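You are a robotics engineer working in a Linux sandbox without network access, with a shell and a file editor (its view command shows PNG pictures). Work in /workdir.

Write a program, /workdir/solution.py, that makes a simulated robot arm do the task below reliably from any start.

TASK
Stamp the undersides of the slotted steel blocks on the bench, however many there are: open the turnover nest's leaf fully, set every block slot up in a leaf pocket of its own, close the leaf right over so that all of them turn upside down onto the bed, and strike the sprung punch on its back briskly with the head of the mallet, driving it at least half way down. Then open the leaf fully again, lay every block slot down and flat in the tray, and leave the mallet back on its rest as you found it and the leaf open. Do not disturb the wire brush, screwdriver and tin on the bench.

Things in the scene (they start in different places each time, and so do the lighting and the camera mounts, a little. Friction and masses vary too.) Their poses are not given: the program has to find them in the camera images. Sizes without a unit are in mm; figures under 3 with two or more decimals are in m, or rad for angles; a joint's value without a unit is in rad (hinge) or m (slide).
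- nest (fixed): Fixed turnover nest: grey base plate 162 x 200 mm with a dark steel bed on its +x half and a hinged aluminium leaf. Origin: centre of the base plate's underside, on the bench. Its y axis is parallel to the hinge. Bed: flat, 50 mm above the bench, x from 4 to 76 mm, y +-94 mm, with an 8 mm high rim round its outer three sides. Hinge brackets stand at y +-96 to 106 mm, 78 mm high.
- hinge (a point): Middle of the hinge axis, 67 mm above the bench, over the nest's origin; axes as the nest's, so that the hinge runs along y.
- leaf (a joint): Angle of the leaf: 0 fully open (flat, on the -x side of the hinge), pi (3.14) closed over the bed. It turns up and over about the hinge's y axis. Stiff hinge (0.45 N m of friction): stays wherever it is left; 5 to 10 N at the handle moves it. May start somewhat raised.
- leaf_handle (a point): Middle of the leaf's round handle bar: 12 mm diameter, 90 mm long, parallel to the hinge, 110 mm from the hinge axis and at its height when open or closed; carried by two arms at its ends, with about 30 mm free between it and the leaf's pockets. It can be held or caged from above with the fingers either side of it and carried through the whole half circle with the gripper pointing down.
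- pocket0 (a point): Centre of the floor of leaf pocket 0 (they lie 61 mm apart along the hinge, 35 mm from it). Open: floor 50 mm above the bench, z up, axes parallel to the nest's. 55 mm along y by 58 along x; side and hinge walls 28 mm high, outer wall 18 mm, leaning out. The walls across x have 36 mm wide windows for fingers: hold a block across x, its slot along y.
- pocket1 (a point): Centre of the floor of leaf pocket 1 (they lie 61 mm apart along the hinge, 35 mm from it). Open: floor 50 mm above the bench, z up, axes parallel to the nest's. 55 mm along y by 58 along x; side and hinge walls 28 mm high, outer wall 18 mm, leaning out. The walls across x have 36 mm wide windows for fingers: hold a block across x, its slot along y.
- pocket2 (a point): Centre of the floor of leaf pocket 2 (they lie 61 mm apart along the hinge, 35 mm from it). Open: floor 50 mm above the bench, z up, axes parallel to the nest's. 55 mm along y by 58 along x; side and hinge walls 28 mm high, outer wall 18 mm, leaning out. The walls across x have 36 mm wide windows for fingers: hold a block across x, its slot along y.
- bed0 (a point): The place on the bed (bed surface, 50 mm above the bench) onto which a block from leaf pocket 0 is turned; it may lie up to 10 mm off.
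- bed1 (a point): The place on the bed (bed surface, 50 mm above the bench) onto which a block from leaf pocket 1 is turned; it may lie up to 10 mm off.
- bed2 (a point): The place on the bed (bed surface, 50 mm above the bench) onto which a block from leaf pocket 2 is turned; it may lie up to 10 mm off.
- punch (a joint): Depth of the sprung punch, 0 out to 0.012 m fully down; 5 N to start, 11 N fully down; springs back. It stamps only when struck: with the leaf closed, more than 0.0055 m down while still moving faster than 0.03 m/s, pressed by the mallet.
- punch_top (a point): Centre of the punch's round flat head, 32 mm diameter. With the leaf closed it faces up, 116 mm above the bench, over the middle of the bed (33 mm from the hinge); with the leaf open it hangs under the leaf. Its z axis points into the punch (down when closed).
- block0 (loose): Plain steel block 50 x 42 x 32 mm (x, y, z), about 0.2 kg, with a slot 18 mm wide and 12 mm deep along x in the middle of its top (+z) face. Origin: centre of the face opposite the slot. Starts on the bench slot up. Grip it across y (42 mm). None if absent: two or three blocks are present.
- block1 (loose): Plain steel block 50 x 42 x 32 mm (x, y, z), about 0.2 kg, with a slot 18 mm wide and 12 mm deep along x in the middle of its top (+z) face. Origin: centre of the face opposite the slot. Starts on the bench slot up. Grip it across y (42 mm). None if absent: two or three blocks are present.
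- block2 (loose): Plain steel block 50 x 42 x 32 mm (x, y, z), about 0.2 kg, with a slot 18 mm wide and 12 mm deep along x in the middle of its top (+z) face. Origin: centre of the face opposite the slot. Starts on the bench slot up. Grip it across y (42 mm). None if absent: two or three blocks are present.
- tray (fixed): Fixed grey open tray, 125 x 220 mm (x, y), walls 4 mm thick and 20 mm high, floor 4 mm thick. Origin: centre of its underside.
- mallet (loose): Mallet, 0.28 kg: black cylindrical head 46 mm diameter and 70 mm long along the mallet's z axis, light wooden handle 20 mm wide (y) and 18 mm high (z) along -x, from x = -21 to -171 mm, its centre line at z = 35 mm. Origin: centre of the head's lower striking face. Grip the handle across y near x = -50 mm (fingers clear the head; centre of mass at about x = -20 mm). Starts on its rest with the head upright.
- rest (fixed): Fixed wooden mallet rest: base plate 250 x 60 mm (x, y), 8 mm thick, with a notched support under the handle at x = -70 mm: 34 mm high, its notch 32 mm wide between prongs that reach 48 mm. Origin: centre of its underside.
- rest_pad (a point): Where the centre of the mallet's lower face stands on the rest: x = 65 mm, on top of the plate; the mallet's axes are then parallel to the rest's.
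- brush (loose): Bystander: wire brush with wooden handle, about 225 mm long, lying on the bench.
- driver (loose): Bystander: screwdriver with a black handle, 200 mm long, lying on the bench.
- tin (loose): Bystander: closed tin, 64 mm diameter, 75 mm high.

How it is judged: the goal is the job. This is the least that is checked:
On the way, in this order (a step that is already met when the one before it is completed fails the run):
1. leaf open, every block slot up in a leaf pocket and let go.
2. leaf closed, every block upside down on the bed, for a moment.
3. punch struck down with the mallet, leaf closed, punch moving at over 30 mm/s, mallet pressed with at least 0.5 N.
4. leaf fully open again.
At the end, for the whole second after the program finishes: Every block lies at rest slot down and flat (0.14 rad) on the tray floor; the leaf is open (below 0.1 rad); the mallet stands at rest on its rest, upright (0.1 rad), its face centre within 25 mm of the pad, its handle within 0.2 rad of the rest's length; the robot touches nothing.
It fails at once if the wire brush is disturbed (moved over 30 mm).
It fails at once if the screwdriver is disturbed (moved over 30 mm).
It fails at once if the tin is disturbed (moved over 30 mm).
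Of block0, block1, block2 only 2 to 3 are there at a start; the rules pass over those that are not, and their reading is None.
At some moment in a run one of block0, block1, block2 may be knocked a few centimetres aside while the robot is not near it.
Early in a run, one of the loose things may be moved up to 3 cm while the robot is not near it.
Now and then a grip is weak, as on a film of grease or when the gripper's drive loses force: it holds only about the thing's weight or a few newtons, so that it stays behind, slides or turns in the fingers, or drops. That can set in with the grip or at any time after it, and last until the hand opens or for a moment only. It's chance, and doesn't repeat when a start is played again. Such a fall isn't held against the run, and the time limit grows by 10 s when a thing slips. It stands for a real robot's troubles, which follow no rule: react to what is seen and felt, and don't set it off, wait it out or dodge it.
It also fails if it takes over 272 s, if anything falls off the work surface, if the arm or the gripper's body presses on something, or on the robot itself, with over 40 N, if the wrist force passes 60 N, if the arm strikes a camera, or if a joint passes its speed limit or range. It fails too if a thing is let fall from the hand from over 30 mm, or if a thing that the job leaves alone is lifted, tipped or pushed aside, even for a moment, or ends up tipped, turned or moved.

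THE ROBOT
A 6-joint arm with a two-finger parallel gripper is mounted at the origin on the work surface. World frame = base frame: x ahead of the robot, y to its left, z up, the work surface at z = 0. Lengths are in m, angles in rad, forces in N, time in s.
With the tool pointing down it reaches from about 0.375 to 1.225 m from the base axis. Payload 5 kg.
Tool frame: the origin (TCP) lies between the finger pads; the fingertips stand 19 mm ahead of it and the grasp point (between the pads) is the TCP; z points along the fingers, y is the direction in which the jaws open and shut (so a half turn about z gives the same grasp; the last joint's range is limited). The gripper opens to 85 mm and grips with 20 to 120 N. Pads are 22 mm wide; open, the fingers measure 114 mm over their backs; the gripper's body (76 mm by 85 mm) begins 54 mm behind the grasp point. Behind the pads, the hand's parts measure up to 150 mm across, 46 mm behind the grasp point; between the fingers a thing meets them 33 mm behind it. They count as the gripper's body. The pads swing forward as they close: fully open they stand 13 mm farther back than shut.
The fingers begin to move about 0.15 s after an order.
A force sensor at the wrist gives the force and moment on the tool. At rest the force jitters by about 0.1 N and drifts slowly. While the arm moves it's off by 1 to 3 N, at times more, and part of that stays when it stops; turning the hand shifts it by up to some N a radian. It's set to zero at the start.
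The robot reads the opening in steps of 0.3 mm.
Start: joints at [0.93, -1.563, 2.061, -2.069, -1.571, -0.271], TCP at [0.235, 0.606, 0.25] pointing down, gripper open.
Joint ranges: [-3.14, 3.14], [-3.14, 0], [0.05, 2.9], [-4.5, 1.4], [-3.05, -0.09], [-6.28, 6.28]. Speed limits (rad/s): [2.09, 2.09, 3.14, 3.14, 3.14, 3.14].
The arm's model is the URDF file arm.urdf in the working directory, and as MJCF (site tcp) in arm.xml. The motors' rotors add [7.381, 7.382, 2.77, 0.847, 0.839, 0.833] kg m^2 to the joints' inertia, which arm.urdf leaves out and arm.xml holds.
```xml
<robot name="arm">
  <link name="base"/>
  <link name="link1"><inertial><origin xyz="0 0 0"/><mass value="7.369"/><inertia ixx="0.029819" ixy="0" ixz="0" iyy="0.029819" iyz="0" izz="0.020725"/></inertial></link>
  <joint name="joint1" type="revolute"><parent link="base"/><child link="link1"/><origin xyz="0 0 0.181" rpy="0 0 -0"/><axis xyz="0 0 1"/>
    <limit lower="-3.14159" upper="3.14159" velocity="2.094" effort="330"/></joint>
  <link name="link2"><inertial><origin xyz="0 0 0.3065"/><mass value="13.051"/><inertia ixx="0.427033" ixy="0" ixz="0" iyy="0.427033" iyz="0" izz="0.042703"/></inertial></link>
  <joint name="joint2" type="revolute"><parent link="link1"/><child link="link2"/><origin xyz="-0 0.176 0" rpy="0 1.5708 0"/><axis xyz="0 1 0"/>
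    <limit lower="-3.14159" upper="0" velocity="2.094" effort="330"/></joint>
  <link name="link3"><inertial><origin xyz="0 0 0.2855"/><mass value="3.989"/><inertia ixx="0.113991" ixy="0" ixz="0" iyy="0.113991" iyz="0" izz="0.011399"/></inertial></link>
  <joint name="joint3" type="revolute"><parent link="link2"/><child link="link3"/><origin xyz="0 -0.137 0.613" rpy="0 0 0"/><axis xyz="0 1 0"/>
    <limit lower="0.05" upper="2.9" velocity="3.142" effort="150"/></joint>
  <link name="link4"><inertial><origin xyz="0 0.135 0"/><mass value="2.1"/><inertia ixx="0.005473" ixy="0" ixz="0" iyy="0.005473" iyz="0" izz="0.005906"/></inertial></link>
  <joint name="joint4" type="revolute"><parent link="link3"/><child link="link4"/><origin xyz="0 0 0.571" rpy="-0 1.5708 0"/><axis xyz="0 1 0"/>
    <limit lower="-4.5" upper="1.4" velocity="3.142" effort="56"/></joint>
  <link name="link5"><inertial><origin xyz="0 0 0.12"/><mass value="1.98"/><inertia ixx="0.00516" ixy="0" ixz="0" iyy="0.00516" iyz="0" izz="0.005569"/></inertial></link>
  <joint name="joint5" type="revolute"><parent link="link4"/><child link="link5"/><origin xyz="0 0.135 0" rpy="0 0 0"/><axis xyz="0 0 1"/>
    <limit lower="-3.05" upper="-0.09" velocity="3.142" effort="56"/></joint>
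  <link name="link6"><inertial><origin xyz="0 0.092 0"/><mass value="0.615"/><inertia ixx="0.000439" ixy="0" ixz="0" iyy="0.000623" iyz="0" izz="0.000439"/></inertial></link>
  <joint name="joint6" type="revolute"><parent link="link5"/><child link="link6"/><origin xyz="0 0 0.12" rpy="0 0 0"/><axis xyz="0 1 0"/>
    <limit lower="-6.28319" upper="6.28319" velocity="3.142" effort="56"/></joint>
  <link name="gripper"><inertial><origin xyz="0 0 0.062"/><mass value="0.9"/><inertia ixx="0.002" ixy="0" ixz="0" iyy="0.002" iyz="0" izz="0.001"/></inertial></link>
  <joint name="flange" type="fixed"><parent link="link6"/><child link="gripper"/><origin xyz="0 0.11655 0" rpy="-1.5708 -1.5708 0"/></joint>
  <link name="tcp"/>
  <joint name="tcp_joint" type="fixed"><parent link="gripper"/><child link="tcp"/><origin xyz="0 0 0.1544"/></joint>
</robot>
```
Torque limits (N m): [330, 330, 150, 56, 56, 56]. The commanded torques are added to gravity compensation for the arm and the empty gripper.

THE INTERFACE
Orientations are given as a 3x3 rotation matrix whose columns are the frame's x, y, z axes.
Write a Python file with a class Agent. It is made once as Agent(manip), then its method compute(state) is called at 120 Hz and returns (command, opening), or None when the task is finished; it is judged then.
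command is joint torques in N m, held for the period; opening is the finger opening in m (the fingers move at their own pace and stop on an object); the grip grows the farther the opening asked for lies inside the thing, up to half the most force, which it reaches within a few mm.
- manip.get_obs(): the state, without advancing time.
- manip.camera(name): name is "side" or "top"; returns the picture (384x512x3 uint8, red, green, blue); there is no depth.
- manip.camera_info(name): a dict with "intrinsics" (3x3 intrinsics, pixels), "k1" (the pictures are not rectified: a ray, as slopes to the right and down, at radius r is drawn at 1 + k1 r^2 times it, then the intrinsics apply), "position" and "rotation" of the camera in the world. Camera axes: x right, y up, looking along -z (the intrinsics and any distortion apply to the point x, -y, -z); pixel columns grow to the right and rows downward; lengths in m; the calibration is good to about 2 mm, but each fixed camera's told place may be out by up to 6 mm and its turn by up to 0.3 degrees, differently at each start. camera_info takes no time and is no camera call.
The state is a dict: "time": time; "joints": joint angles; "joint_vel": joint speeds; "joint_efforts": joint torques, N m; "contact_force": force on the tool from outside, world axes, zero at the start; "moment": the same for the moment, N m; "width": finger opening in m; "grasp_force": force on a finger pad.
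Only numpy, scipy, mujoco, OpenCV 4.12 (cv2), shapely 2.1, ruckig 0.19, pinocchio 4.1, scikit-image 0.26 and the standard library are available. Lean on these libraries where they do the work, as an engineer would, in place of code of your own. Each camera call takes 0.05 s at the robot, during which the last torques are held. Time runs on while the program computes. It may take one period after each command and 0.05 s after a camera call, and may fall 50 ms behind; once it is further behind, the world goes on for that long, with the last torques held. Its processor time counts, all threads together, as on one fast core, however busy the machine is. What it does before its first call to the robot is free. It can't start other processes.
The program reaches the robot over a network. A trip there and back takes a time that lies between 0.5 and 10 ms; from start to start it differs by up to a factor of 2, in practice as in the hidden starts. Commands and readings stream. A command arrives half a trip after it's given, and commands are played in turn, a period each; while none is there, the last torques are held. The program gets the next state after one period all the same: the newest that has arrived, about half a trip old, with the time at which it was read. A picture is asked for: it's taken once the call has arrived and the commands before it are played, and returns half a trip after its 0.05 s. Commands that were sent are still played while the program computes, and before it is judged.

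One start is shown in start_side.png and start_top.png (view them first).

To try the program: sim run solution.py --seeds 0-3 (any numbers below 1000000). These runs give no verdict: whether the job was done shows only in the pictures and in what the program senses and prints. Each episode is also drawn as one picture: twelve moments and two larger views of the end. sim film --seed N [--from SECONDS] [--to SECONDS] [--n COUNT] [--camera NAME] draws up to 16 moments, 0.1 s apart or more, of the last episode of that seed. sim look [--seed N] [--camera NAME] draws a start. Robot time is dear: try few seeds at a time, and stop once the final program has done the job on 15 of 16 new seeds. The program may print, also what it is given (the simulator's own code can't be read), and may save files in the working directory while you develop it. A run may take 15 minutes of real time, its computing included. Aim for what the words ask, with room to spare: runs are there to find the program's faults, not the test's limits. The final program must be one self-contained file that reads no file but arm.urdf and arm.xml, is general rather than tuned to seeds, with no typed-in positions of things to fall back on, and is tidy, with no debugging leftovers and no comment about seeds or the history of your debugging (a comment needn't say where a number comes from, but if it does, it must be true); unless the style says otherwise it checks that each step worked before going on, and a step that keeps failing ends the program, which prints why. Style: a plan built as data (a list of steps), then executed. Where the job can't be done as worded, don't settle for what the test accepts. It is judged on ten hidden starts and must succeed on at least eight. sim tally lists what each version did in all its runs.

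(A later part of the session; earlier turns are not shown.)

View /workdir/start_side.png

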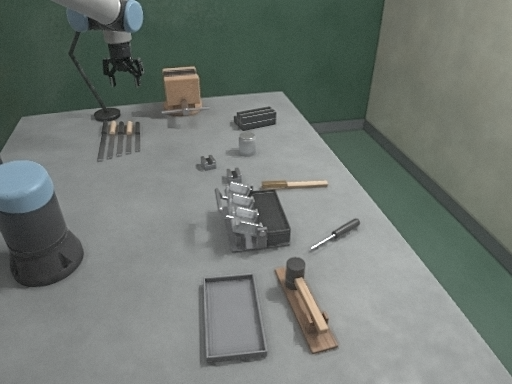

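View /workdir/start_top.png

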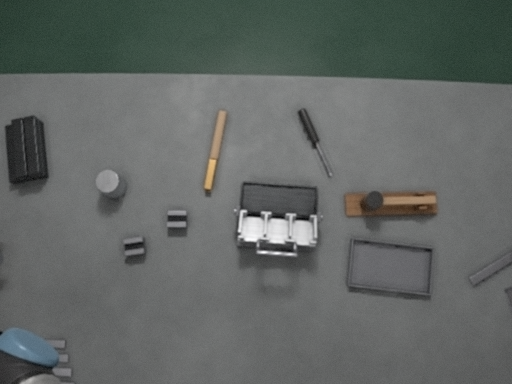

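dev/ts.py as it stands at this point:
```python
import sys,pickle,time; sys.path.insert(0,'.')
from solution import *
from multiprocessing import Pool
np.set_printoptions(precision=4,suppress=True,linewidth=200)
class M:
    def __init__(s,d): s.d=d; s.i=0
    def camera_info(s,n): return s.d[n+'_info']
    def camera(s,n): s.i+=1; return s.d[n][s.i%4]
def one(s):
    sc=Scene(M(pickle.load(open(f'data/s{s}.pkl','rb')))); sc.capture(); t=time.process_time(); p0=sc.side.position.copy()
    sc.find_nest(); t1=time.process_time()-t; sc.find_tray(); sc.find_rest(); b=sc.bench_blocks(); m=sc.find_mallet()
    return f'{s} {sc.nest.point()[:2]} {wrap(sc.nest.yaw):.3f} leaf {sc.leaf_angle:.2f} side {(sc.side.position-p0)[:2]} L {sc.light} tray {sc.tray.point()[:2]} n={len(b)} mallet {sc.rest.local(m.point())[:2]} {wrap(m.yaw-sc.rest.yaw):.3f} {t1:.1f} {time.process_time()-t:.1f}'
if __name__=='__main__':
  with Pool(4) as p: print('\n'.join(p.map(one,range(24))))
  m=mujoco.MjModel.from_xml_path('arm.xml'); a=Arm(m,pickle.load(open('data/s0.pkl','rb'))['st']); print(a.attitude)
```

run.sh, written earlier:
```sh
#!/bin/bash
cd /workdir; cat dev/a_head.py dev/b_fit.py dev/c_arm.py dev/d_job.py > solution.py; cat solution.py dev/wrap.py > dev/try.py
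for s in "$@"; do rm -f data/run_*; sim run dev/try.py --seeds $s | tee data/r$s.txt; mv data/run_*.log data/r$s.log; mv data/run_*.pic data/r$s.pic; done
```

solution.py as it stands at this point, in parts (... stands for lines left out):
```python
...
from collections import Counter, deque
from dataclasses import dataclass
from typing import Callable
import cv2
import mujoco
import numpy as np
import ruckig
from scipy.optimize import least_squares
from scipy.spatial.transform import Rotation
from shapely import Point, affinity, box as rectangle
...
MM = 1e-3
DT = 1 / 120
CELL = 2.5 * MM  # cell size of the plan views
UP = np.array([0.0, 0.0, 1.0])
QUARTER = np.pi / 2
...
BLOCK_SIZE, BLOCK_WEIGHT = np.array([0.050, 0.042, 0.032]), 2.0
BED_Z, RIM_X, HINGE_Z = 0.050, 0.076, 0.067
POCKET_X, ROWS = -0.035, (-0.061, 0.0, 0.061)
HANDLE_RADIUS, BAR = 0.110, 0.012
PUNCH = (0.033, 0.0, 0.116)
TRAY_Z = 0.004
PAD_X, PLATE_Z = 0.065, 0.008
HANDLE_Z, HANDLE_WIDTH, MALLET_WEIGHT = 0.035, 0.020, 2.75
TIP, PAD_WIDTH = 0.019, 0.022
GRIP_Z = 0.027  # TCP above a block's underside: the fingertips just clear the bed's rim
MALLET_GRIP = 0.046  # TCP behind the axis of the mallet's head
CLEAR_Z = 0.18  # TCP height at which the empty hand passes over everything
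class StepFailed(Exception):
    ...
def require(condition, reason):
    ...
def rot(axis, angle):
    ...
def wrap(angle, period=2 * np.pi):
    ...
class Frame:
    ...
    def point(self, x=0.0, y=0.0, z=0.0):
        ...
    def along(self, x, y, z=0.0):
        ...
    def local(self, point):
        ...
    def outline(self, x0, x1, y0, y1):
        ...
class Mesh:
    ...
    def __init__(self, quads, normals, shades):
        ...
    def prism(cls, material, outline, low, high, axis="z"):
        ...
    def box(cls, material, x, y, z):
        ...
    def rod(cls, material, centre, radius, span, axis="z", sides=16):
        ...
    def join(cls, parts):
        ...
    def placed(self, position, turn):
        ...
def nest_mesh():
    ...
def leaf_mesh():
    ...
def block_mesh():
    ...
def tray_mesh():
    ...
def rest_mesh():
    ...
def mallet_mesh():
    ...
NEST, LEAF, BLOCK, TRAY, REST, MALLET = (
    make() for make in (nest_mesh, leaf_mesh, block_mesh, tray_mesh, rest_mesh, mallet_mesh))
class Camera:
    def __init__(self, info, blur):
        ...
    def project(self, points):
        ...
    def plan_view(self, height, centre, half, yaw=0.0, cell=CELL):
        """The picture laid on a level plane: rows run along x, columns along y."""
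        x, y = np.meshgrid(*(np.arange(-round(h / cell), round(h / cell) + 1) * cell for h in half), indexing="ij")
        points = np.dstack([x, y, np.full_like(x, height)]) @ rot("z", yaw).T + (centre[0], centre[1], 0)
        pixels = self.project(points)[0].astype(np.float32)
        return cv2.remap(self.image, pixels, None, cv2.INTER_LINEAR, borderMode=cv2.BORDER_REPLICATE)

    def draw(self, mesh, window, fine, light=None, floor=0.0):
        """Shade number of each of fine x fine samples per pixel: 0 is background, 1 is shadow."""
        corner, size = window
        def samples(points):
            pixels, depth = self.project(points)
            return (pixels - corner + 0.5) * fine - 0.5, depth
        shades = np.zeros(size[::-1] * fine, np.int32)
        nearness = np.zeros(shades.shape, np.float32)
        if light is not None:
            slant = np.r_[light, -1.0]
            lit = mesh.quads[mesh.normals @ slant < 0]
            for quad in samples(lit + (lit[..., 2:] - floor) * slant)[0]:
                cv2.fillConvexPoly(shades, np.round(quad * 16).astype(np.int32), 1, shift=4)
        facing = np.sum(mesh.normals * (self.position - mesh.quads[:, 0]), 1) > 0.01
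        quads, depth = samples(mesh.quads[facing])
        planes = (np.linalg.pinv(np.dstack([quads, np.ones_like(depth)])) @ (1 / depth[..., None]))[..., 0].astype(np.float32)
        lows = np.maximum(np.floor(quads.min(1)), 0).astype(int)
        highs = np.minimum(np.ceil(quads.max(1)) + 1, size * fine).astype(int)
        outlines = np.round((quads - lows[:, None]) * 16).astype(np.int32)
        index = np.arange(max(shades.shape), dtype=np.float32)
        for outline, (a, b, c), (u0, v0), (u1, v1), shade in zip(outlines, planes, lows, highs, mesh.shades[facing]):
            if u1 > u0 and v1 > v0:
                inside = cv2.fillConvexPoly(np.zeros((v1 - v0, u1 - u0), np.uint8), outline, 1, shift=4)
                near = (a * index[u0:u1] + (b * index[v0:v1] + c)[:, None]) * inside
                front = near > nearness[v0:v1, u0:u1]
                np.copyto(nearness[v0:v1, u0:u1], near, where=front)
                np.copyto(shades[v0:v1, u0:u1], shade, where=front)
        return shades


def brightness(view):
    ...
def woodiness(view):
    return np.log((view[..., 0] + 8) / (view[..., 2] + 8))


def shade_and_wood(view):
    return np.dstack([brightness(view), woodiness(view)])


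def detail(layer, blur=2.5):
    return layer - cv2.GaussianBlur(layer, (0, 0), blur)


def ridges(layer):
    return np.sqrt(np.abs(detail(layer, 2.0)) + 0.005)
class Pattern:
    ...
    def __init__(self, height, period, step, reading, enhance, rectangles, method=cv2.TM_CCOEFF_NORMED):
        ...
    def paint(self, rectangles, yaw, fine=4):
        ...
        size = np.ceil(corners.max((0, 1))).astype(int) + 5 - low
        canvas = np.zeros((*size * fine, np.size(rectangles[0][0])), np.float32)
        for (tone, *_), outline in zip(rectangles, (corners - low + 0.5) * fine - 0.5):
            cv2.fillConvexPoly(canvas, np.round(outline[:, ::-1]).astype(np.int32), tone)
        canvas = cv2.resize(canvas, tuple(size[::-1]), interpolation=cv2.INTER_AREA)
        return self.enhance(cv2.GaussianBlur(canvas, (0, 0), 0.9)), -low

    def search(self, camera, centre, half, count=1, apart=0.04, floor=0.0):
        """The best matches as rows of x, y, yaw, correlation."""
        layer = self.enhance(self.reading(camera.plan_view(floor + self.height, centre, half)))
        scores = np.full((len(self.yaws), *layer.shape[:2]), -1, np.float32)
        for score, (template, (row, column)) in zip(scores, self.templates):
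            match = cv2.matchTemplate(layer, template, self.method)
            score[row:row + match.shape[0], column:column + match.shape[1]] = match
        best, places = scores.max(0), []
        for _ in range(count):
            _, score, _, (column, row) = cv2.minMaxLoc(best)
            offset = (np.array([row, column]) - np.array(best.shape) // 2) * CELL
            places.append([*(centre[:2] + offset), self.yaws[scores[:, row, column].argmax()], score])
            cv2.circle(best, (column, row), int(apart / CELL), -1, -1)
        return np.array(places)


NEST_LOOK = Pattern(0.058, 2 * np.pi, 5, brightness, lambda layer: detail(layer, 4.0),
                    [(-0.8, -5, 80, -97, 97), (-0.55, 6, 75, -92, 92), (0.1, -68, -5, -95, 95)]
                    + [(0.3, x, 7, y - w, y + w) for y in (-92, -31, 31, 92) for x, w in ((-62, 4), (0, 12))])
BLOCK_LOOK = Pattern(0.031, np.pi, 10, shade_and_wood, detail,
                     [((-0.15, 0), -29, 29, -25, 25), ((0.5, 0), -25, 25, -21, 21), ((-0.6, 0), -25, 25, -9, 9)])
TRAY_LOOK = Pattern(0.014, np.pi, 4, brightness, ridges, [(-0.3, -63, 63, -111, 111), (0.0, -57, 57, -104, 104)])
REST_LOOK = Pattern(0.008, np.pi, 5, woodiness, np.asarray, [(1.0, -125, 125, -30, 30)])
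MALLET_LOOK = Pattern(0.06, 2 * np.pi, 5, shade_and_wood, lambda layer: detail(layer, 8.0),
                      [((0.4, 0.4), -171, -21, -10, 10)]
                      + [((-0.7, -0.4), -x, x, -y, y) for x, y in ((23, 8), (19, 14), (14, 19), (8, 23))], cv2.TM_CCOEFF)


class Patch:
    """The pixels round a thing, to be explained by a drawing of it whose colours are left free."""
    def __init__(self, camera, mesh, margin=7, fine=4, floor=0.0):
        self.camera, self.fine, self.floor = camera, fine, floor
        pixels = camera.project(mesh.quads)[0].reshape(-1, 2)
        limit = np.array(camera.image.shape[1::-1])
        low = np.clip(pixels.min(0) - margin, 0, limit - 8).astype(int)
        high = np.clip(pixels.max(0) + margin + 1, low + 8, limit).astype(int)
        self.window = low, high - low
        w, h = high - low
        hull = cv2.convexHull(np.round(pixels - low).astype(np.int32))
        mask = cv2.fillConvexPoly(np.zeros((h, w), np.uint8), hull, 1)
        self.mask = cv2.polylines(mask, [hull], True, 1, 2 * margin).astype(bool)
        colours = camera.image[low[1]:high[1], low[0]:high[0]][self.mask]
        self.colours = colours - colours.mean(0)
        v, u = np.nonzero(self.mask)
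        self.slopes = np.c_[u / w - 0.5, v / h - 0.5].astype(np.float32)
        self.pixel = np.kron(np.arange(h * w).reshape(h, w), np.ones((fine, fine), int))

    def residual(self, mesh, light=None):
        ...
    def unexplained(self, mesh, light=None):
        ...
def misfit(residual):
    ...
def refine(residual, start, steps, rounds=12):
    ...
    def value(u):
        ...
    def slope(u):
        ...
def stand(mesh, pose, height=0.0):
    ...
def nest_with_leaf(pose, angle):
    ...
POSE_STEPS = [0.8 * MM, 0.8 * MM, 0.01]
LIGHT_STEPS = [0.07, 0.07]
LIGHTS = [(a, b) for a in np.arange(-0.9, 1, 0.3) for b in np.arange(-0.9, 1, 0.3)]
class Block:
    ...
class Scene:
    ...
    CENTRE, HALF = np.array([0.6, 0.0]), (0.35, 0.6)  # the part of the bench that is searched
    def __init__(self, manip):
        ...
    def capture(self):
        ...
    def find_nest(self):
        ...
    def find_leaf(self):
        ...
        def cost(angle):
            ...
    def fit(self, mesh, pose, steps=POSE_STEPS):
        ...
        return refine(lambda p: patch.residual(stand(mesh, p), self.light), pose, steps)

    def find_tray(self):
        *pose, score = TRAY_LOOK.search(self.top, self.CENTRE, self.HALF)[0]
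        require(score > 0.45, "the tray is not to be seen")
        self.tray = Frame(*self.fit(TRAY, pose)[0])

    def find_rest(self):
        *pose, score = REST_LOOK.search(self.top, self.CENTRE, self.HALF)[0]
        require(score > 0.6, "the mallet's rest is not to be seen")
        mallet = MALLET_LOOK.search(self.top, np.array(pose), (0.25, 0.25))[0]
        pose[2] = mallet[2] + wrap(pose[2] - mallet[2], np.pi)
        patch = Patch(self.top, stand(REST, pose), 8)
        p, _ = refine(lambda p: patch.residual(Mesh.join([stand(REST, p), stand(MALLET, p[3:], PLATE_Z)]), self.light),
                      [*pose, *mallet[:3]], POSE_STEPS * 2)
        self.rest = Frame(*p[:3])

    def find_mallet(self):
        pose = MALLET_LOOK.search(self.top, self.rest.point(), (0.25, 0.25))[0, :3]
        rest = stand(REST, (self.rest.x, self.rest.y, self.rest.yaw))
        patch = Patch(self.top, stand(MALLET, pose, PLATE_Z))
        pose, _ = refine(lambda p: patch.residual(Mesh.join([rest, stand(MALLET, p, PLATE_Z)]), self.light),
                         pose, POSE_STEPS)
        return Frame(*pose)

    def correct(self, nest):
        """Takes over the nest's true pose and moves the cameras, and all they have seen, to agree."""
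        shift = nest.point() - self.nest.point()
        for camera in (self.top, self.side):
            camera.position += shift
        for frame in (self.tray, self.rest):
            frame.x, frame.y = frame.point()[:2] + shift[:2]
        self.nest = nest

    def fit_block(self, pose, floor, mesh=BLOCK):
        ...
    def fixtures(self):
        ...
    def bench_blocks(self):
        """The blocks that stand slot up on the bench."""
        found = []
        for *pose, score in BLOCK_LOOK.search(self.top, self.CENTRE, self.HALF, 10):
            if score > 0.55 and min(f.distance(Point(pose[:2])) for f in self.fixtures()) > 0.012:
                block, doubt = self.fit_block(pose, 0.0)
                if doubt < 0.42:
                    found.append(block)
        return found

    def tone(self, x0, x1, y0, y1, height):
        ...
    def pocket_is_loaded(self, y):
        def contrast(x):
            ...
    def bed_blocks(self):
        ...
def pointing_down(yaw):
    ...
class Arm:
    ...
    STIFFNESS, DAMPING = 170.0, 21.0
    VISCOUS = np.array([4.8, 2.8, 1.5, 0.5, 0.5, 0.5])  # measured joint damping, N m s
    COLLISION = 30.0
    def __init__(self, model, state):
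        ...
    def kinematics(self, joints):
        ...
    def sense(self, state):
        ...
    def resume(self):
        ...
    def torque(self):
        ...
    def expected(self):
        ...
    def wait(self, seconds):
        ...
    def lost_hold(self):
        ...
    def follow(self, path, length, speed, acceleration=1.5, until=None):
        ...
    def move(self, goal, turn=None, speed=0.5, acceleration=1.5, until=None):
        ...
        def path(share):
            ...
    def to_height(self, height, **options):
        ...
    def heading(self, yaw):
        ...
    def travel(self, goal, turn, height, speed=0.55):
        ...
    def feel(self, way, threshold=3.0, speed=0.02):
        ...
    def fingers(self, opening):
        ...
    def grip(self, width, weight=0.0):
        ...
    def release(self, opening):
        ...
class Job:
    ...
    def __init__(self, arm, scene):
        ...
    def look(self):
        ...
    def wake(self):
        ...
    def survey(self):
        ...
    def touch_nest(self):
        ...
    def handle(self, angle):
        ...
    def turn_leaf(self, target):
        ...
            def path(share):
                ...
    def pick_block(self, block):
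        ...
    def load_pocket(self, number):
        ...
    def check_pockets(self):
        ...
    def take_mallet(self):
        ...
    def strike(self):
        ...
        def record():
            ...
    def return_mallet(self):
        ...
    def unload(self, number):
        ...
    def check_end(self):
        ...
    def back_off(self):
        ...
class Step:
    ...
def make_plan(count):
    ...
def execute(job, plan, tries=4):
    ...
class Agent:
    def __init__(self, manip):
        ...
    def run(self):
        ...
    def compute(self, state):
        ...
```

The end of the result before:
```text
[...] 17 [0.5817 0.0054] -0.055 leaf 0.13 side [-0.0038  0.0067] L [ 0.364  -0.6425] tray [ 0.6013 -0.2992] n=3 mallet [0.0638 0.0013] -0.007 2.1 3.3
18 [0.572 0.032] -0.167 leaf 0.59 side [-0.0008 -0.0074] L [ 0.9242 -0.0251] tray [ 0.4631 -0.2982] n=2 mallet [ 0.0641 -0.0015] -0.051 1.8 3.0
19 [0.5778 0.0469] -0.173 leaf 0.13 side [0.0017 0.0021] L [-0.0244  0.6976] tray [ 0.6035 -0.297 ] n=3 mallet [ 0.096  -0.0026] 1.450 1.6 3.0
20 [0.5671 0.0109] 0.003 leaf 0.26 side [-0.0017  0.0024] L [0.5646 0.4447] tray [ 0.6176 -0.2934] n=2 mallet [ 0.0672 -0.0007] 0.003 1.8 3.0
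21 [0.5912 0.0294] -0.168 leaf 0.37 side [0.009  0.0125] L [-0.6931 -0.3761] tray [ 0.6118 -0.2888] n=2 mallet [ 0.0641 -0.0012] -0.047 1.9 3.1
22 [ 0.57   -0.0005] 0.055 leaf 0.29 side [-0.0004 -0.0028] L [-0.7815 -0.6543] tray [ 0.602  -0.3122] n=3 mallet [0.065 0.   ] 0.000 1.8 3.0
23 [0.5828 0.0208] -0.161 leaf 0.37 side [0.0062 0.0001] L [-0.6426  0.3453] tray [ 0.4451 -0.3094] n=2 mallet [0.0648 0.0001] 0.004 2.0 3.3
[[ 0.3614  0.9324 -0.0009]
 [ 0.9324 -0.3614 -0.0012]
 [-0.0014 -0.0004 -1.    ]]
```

```bash
cd /workdir; cat > dev/view.py <<'E'
import sys; sys.path.insert(0,'.')
from solution import *
def overlay(cam,meshes,k=5,margin=10):
    m=Mesh.join(meshes); P=Patch(cam,m,margin); lo,sz=P.window
    im=cv2.resize(cam.image[lo[1]:lo[1]+sz[1],lo[0]:lo[0]+sz[0]]*1.3,None,fx=k,fy=k,interpolation=cv2.INTER_CUBIC).clip(0,255).astype(np.uint8)
    sh=cam.draw(m,P.window,k); e=(sh!=np.roll(sh,1,0))|(sh!=np.roll(sh,1,1)); im[e]=im[e]*.4+np.array([0,150,0])
    return im[:,:,::-1]
def sheet(fn,L,n):
    h=max(a.shape[0] for a in L);w=max(a.shape[1] for a in L)
    L=[np.pad(a,((0,h-a.shape[0]),(0,w-a.shape[1]),(0,0))) for a in L]; L+=[0*L[0]]*(-len(L)%n)
    cv2.imwrite(fn,np.vstack([np.hstack(L[i:i+n]) for i in range(0,len(L),n)]))
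E
cat > dev/tm.py <<'E'
from ts import *
from view import *
L=[]
for s in (2,15,19,22,18,10):
    sc=Scene(M(pickle.load(open(f'data/s{s}.pkl','rb')))); sc.capture(); sc.find_nest(); sc.find_tray(); sc.find_rest(); m=sc.find_mallet()
    print(MALLET_LOOK.search(sc.top, sc.rest.point(), (0.25, 0.25),2))
    L.append(overlay(sc.top,[stand(REST,(sc.rest.x,sc.rest.y,sc.rest.yaw)),stand(MALLET,(m.x,m.y,m.yaw),.008)]))
for x in BLOCK_LOOK.search(sc.top,sc.CENTRE,sc.HALF,2):
    b,d=sc.fit_block(x,0); print(x,b,d); L.append(overlay(sc.top,[stand(BLOCK,(*b.centre[:2],b.yaw),.016)],8))
sheet('pics/z.png',L,3)
E
OMP_NUM_THREADS=1 python dev/tm.py
```

View /workdir/pics/z.png

```text
[[ 0.45   -0.2175  1.5708 65.8108]
 [ 0.45   -0.4075  4.7124 46.1323]]
[[ 0.4501 -0.2105  1.5708 44.6096]
 [ 0.4251 -0.3205  4.1888 41.3641]]
[[ 0.4483 -0.2042  3.2289 41.6274]
 [ 0.4333 -0.3367  4.3633 26.2725]]
[[ 0.445  -0.235   1.5708 69.9437]
 [ 0.445  -0.4275  4.7124 45.1868]]
[[ 0.6035 -0.2205  1.5708 56.0242]
 [ 0.631  -0.318   5.3233 40.9518]]
[[ 0.6024 -0.219   1.5708 64.7145]
 [ 0.6024 -0.409   4.7124 43.1714]]
[0.4275 0.2675 1.2217 0.8396] Block(centre=array([0.4269, 0.2649, 0.016 ]), yaw=np.float64(1.1346315380672443)) 0.3432006
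[0.5875 0.2675 1.5708 0.817 ] Block(centre=array([0.5872, 0.268 , 0.016 ]), yaw=np.float64(1.4960306560889376)) 0.4481429
```

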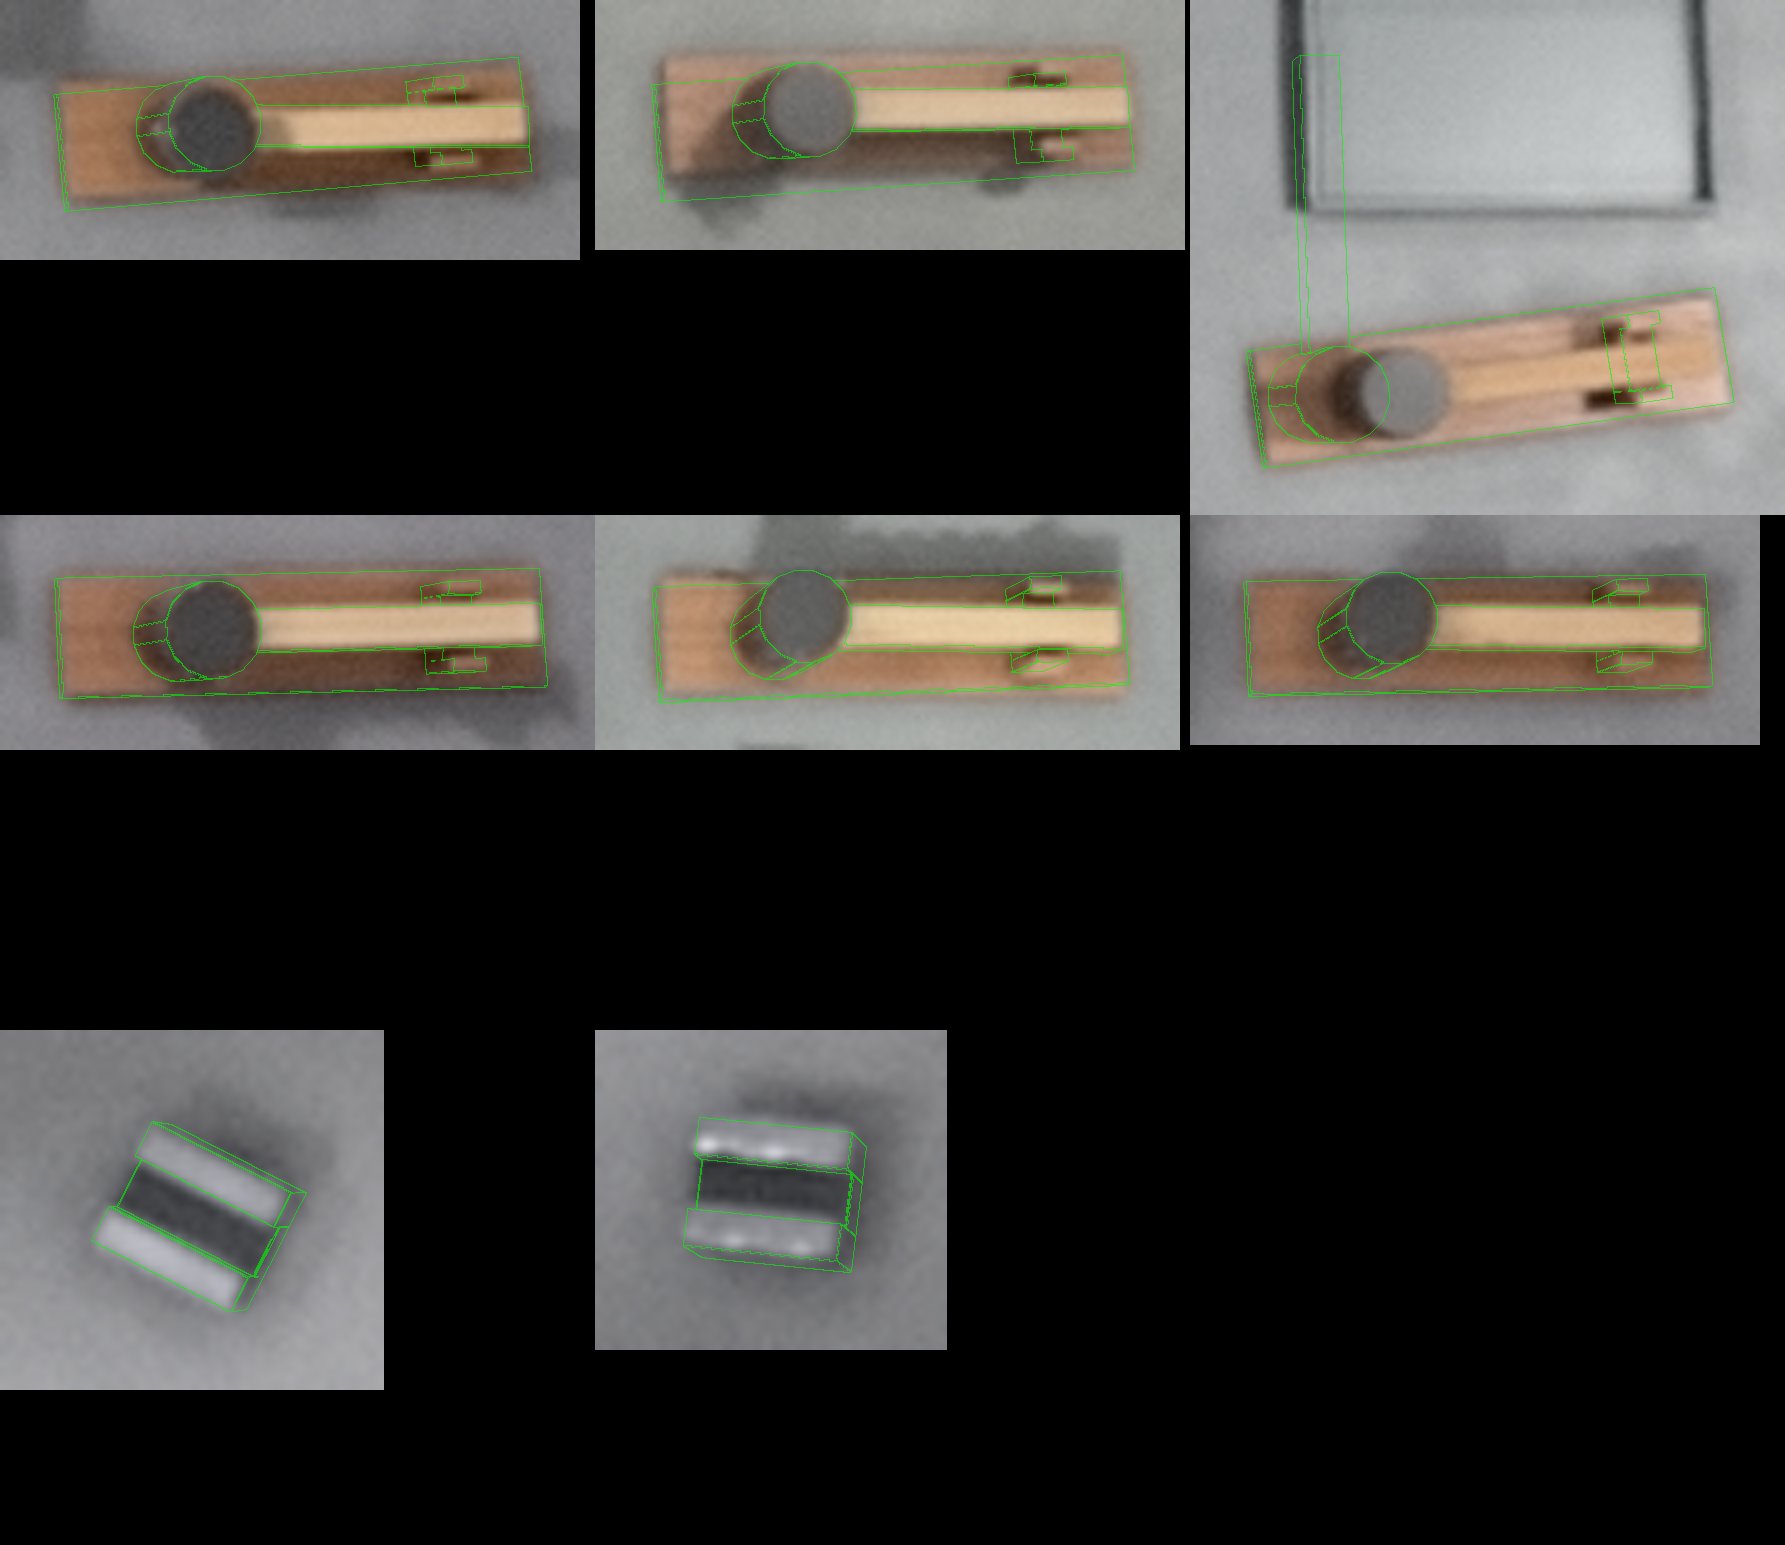

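```bash
cd /workdir; python - <<'E'
s=open('dev/b_fit.py').read()
s=s.replace("floor=0.0):\n        self.camera","floor=0.0, reading=np.asarray):\n        self.camera")
s=s.replace("colours = camera.image[low[1]:high[1], low[0]:high[0]][self.mask]","colours = reading(camera.image[low[1]:high[1], low[0]:high[0]])[self.mask]")
a=s.index("    def find_rest");b=s.index("    def correct")
s=s[:a]+'''    def find_rest(self):
        """The rest, with the mallet on it to tell its ends apart."""
        x, y, yaw, score = REST_LOOK.search(self.top, self.CENTRE, self.HALF)[0]
        require(score > 0.6, "the mallet's rest is not to be seen")
        patch = Patch(self.top, stand(REST, (x, y, yaw)), 8, reading=wood_tones)
        both = Mesh.join([REST, MALLET.placed((PAD_X, 0, PLATE_Z), np.eye(3))])
        fits = [refine(lambda p: patch.residual(stand(both, p)), (x, y, yaw + flip), POSE_STEPS, 16) for flip in (0, np.pi)]
        self.rest = Frame(*min(fits, key=lambda fit: fit[1])[0])

    def find_mallet(self):
        rest = stand(REST, (self.rest.x, self.rest.y, self.rest.yaw))
        starts = [(*self.rest.point(PAD_X)[:2], self.rest.yaw), *MALLET_LOOK.search(self.top, self.rest.point(), (0.25, 0.25), 2, 0.015)[:, :3]]
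        patch = Patch(self.top, Mesh.join([rest] + [stand(MALLET, p, PLATE_Z) for p in starts]), 5, reading=wood_tones)

        def residual(pose):
            return patch.residual(Mesh.join([rest, stand(MALLET, pose, PLATE_Z)]))

        return Frame(*min((refine(residual, start, POSE_STEPS) for start in starts), key=lambda fit: fit[1])[0])

'''+s[b:]
s=s.replace("if doubt < 0.42:","if score > 0.68 or doubt < 0.42:")
open('dev/b_fit.py','w').write(s)
s=open('dev/a_head.py').read()
s=s.replace('''def detail(''','''def wood_tones(view):
    """Mostly hue, which shadows do not change."""
    return shade_and_wood(view) * np.float32([25, 100])


def detail(''')
s=s.replace("((0.4, 0.4), -171","((0.3, 0.6), -171").replace("((-0.7, -0.4), -x","((-0.5, -0.9), -x")
open('dev/a_head.py','w').write(s)
E
cat dev/a_head.py dev/b_fit.py dev/c_arm.py dev/d_job.py > solution.py; OMP_NUM_THREADS=1 python dev/ts.py | sed 's/.*n=/n=/' ; dev/run.sh 0
```

```text
n=2 mallet [ 0.0651 -0.0002] 0.002 2.4 3.7
n=3 mallet [0.0658 0.002 ] 0.004 2.1 3.3
n=2 mallet [0.066  0.0003] -0.004 1.9 3.1
n=3 mallet [ 0.0667 -0.0011] -0.003 1.7 2.9
n=2 mallet [0.0652 0.0008] -0.014 2.1 3.3
n=3 mallet [ 0.0662 -0.0006] -0.002 1.9 3.1
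n=3 mallet [ 0.0658 -0.0017] -0.022 2.1 3.3
n=3 mallet [ 0.0649 -0.0019] 0.002 1.7 2.7
n=2 mallet [ 0.0653 -0.0018] -0.019 1.7 2.9
n=3 mallet [0.0658 0.0007] -0.004 2.0 3.3
n=2 mallet [0.0658 0.0004] -0.019 1.7 2.8
n=3 mallet [0.0663 0.001 ] -0.008 1.7 2.8
n=3 mallet [0.0654 0.0009] 0.002 2.1 3.2
n=3 mallet [0.0659 0.0013] -0.000 2.1 3.2
n=3 mallet [ 0.0651 -0.0003] 0.009 1.6 2.7
n=3 mallet [0.0654 0.0003] -0.006 1.7 2.9
n=3 mallet [ 0.0659 -0.0001] -0.006 1.8 2.9
n=3 mallet [ 0.0654 -0.001 ] -0.020 1.9 3.1
n=2 mallet [0.0647 0.0008] -0.012 1.8 3.0
n=3 mallet [ 0.065 -0.   ] 0.000 1.5 2.5
n=2 mallet [ 0.0663 -0.0007] -0.018 1.8 2.9
n=2 mallet [0.0659 0.    ] 0.003 1.6 2.7
n=3 mallet [0.065  0.0001] -0.001 1.6 2.7
n=2 mallet [0.065  0.0005] 0.002 1.6 2.7
[[ 0.3614  0.9324 -0.0009]
 [ 0.9324 -0.3614 -0.0012]
 [-0.0014 -0.0004 -1.    ]]
seed 0: stopped at 52.10 s: the program stopped with an error, or used up its computing time (52.1 s, 3.19 s of it while the program computed)
  peaks (forces smoothed over 0.04 s; joint_speed as a share of its limit): {'wrist_N': 34.67, 'joint_speed': 0.73}
  printed:
    Traceback (most recent call last):
      File "/workdir/dev/try.py", line 930, in execute
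        yield from step.action(job, *step.arguments)
      File "/workdir/dev/try.py", line 765, in turn_leaf
        yield from arm.follow(path, abs(target - start) * HANDLE_RADIUS, 0.09, 0.25)
      File "/workdir/dev/try.py", line 610, in follow
        require(trouble is None, trouble)
        ~~~~~~~^^^^^^^^^^^^^^^^^^^^^^^^^^
      File "/workdir/dev/try.py", line 49, in require
        raise StepFailed(reason)
    program.StepFailed: the hand ran into something
    
    During handling of the above exception, another exception occurred:
    
    Traceback (most recent call last):
      File "/workdir/dev/try.py", line 979, in compute
        r=super().compute(st); a=s.arm
      File "/workdir/dev/try.py", line 962, in compute
        next(self.program)
        ~~~~^^^^^^^^^^^^^^
      File "/workdir/dev/try.py", line 953, in run
        if (yield from execute(job, make_plan(job.count))):
            ^^^^^^^^^^^^^^^^^^^^^^^^^^^^^^^^^^^^^^^^^^^^^
      File "/workdir/dev/try.py", line 936, in execute
        yield from job.back_off()
      File "/workdir/dev/try.py", line 893, in back_off
        yield from arm.feel(-0.15 * UP, 5.0, 0.03)
      File "/workdir/dev/try.py", line 648, in feel
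        return (yield from self.move(self.goal + way, speed=speed, acceleration=0.5,
                ^^^^^^^^^^^^^^^^^^^^^^^^^^^^^^^^^^^^^^^^^^^^^^^^^^^^^^^^^^^^^^^^^^^^
      File "/workdir/dev/try.py", line 628, in move
        return (yield from self.follow(path, max(distance, 0.3 * np.linalg.norm(spin)), speed, acceleration, until))
                ^^^^^^^^^^^^^^^^^^^^^^^^^^^^^^^^^^^^^^^^^^^^^^^^^^^^^^^^^^^^^^^^^^^^^^^^^^^^^^^^^^^^^^^^^^^^^^^^^^^
      File "/workdir/dev/try.py", line 610, in follow
        require(trouble is None, trouble)
        ~~~~~~~^^^^^^^^^^^^^^^^^^^^^^^^^^
      File "/workdir/dev/try.py", line 49, in require
        raise StepFailed(reason)
    program.StepFailed: the hand ran into something
      3.1 s  survey the bench: done
    bed z 0.06895685487042763
    touch [[0.0451, 0.0855, 0.072], [0.045, -0.0897, 0.072]] [[0.0624, 0.066, 0.0719], [0.0626, -0.066, 0.072]] corr [-0.0025 -0.0022  0.0018]
     14.0 s  touch the nest: done
    bar [ 0.0005  0.     -0.    ] 0.009975 [ 0.37275283 -0.54294068 -0.33223506]
    press -0.0004332422436386929
     21.9 s  open the leaf: done
    free [-0.061, 0.0, 0.061] blocks [(array([0.59  , 0.2688, 0.016 ]), np.float64(2.0)), (array([0.4843, 0.3818, 0.016 ]), np.float64(2.01))]
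    grip 0.040755 [-0.0001 -0.      0.0003]
    insert 0 [-0.0003  0.0001 -0.0003]
     33.1 s  load block 1: done
    free [0.0, 0.061] blocks [(array([0.4842, 0.3817, 0.016 ]), np.float64(2.0))]
    grip 0.04104 [ 0.0001 -0.0001  0.0003]
    insert 0 [ 0.0002 -0.0001  0.    ]
     44.2 s  load block 2: done
     46.9 s  check the pockets: done
    bar [-0.0002 -0.      0.0002] 0.009689999999999999 [-1.49134785  0.98097715  1.28951615]
     51.9 s  close the leaf: the hand ran into something
seed 0 drawn, picture: /workdir/pics/film_29_0.png
1 run
```

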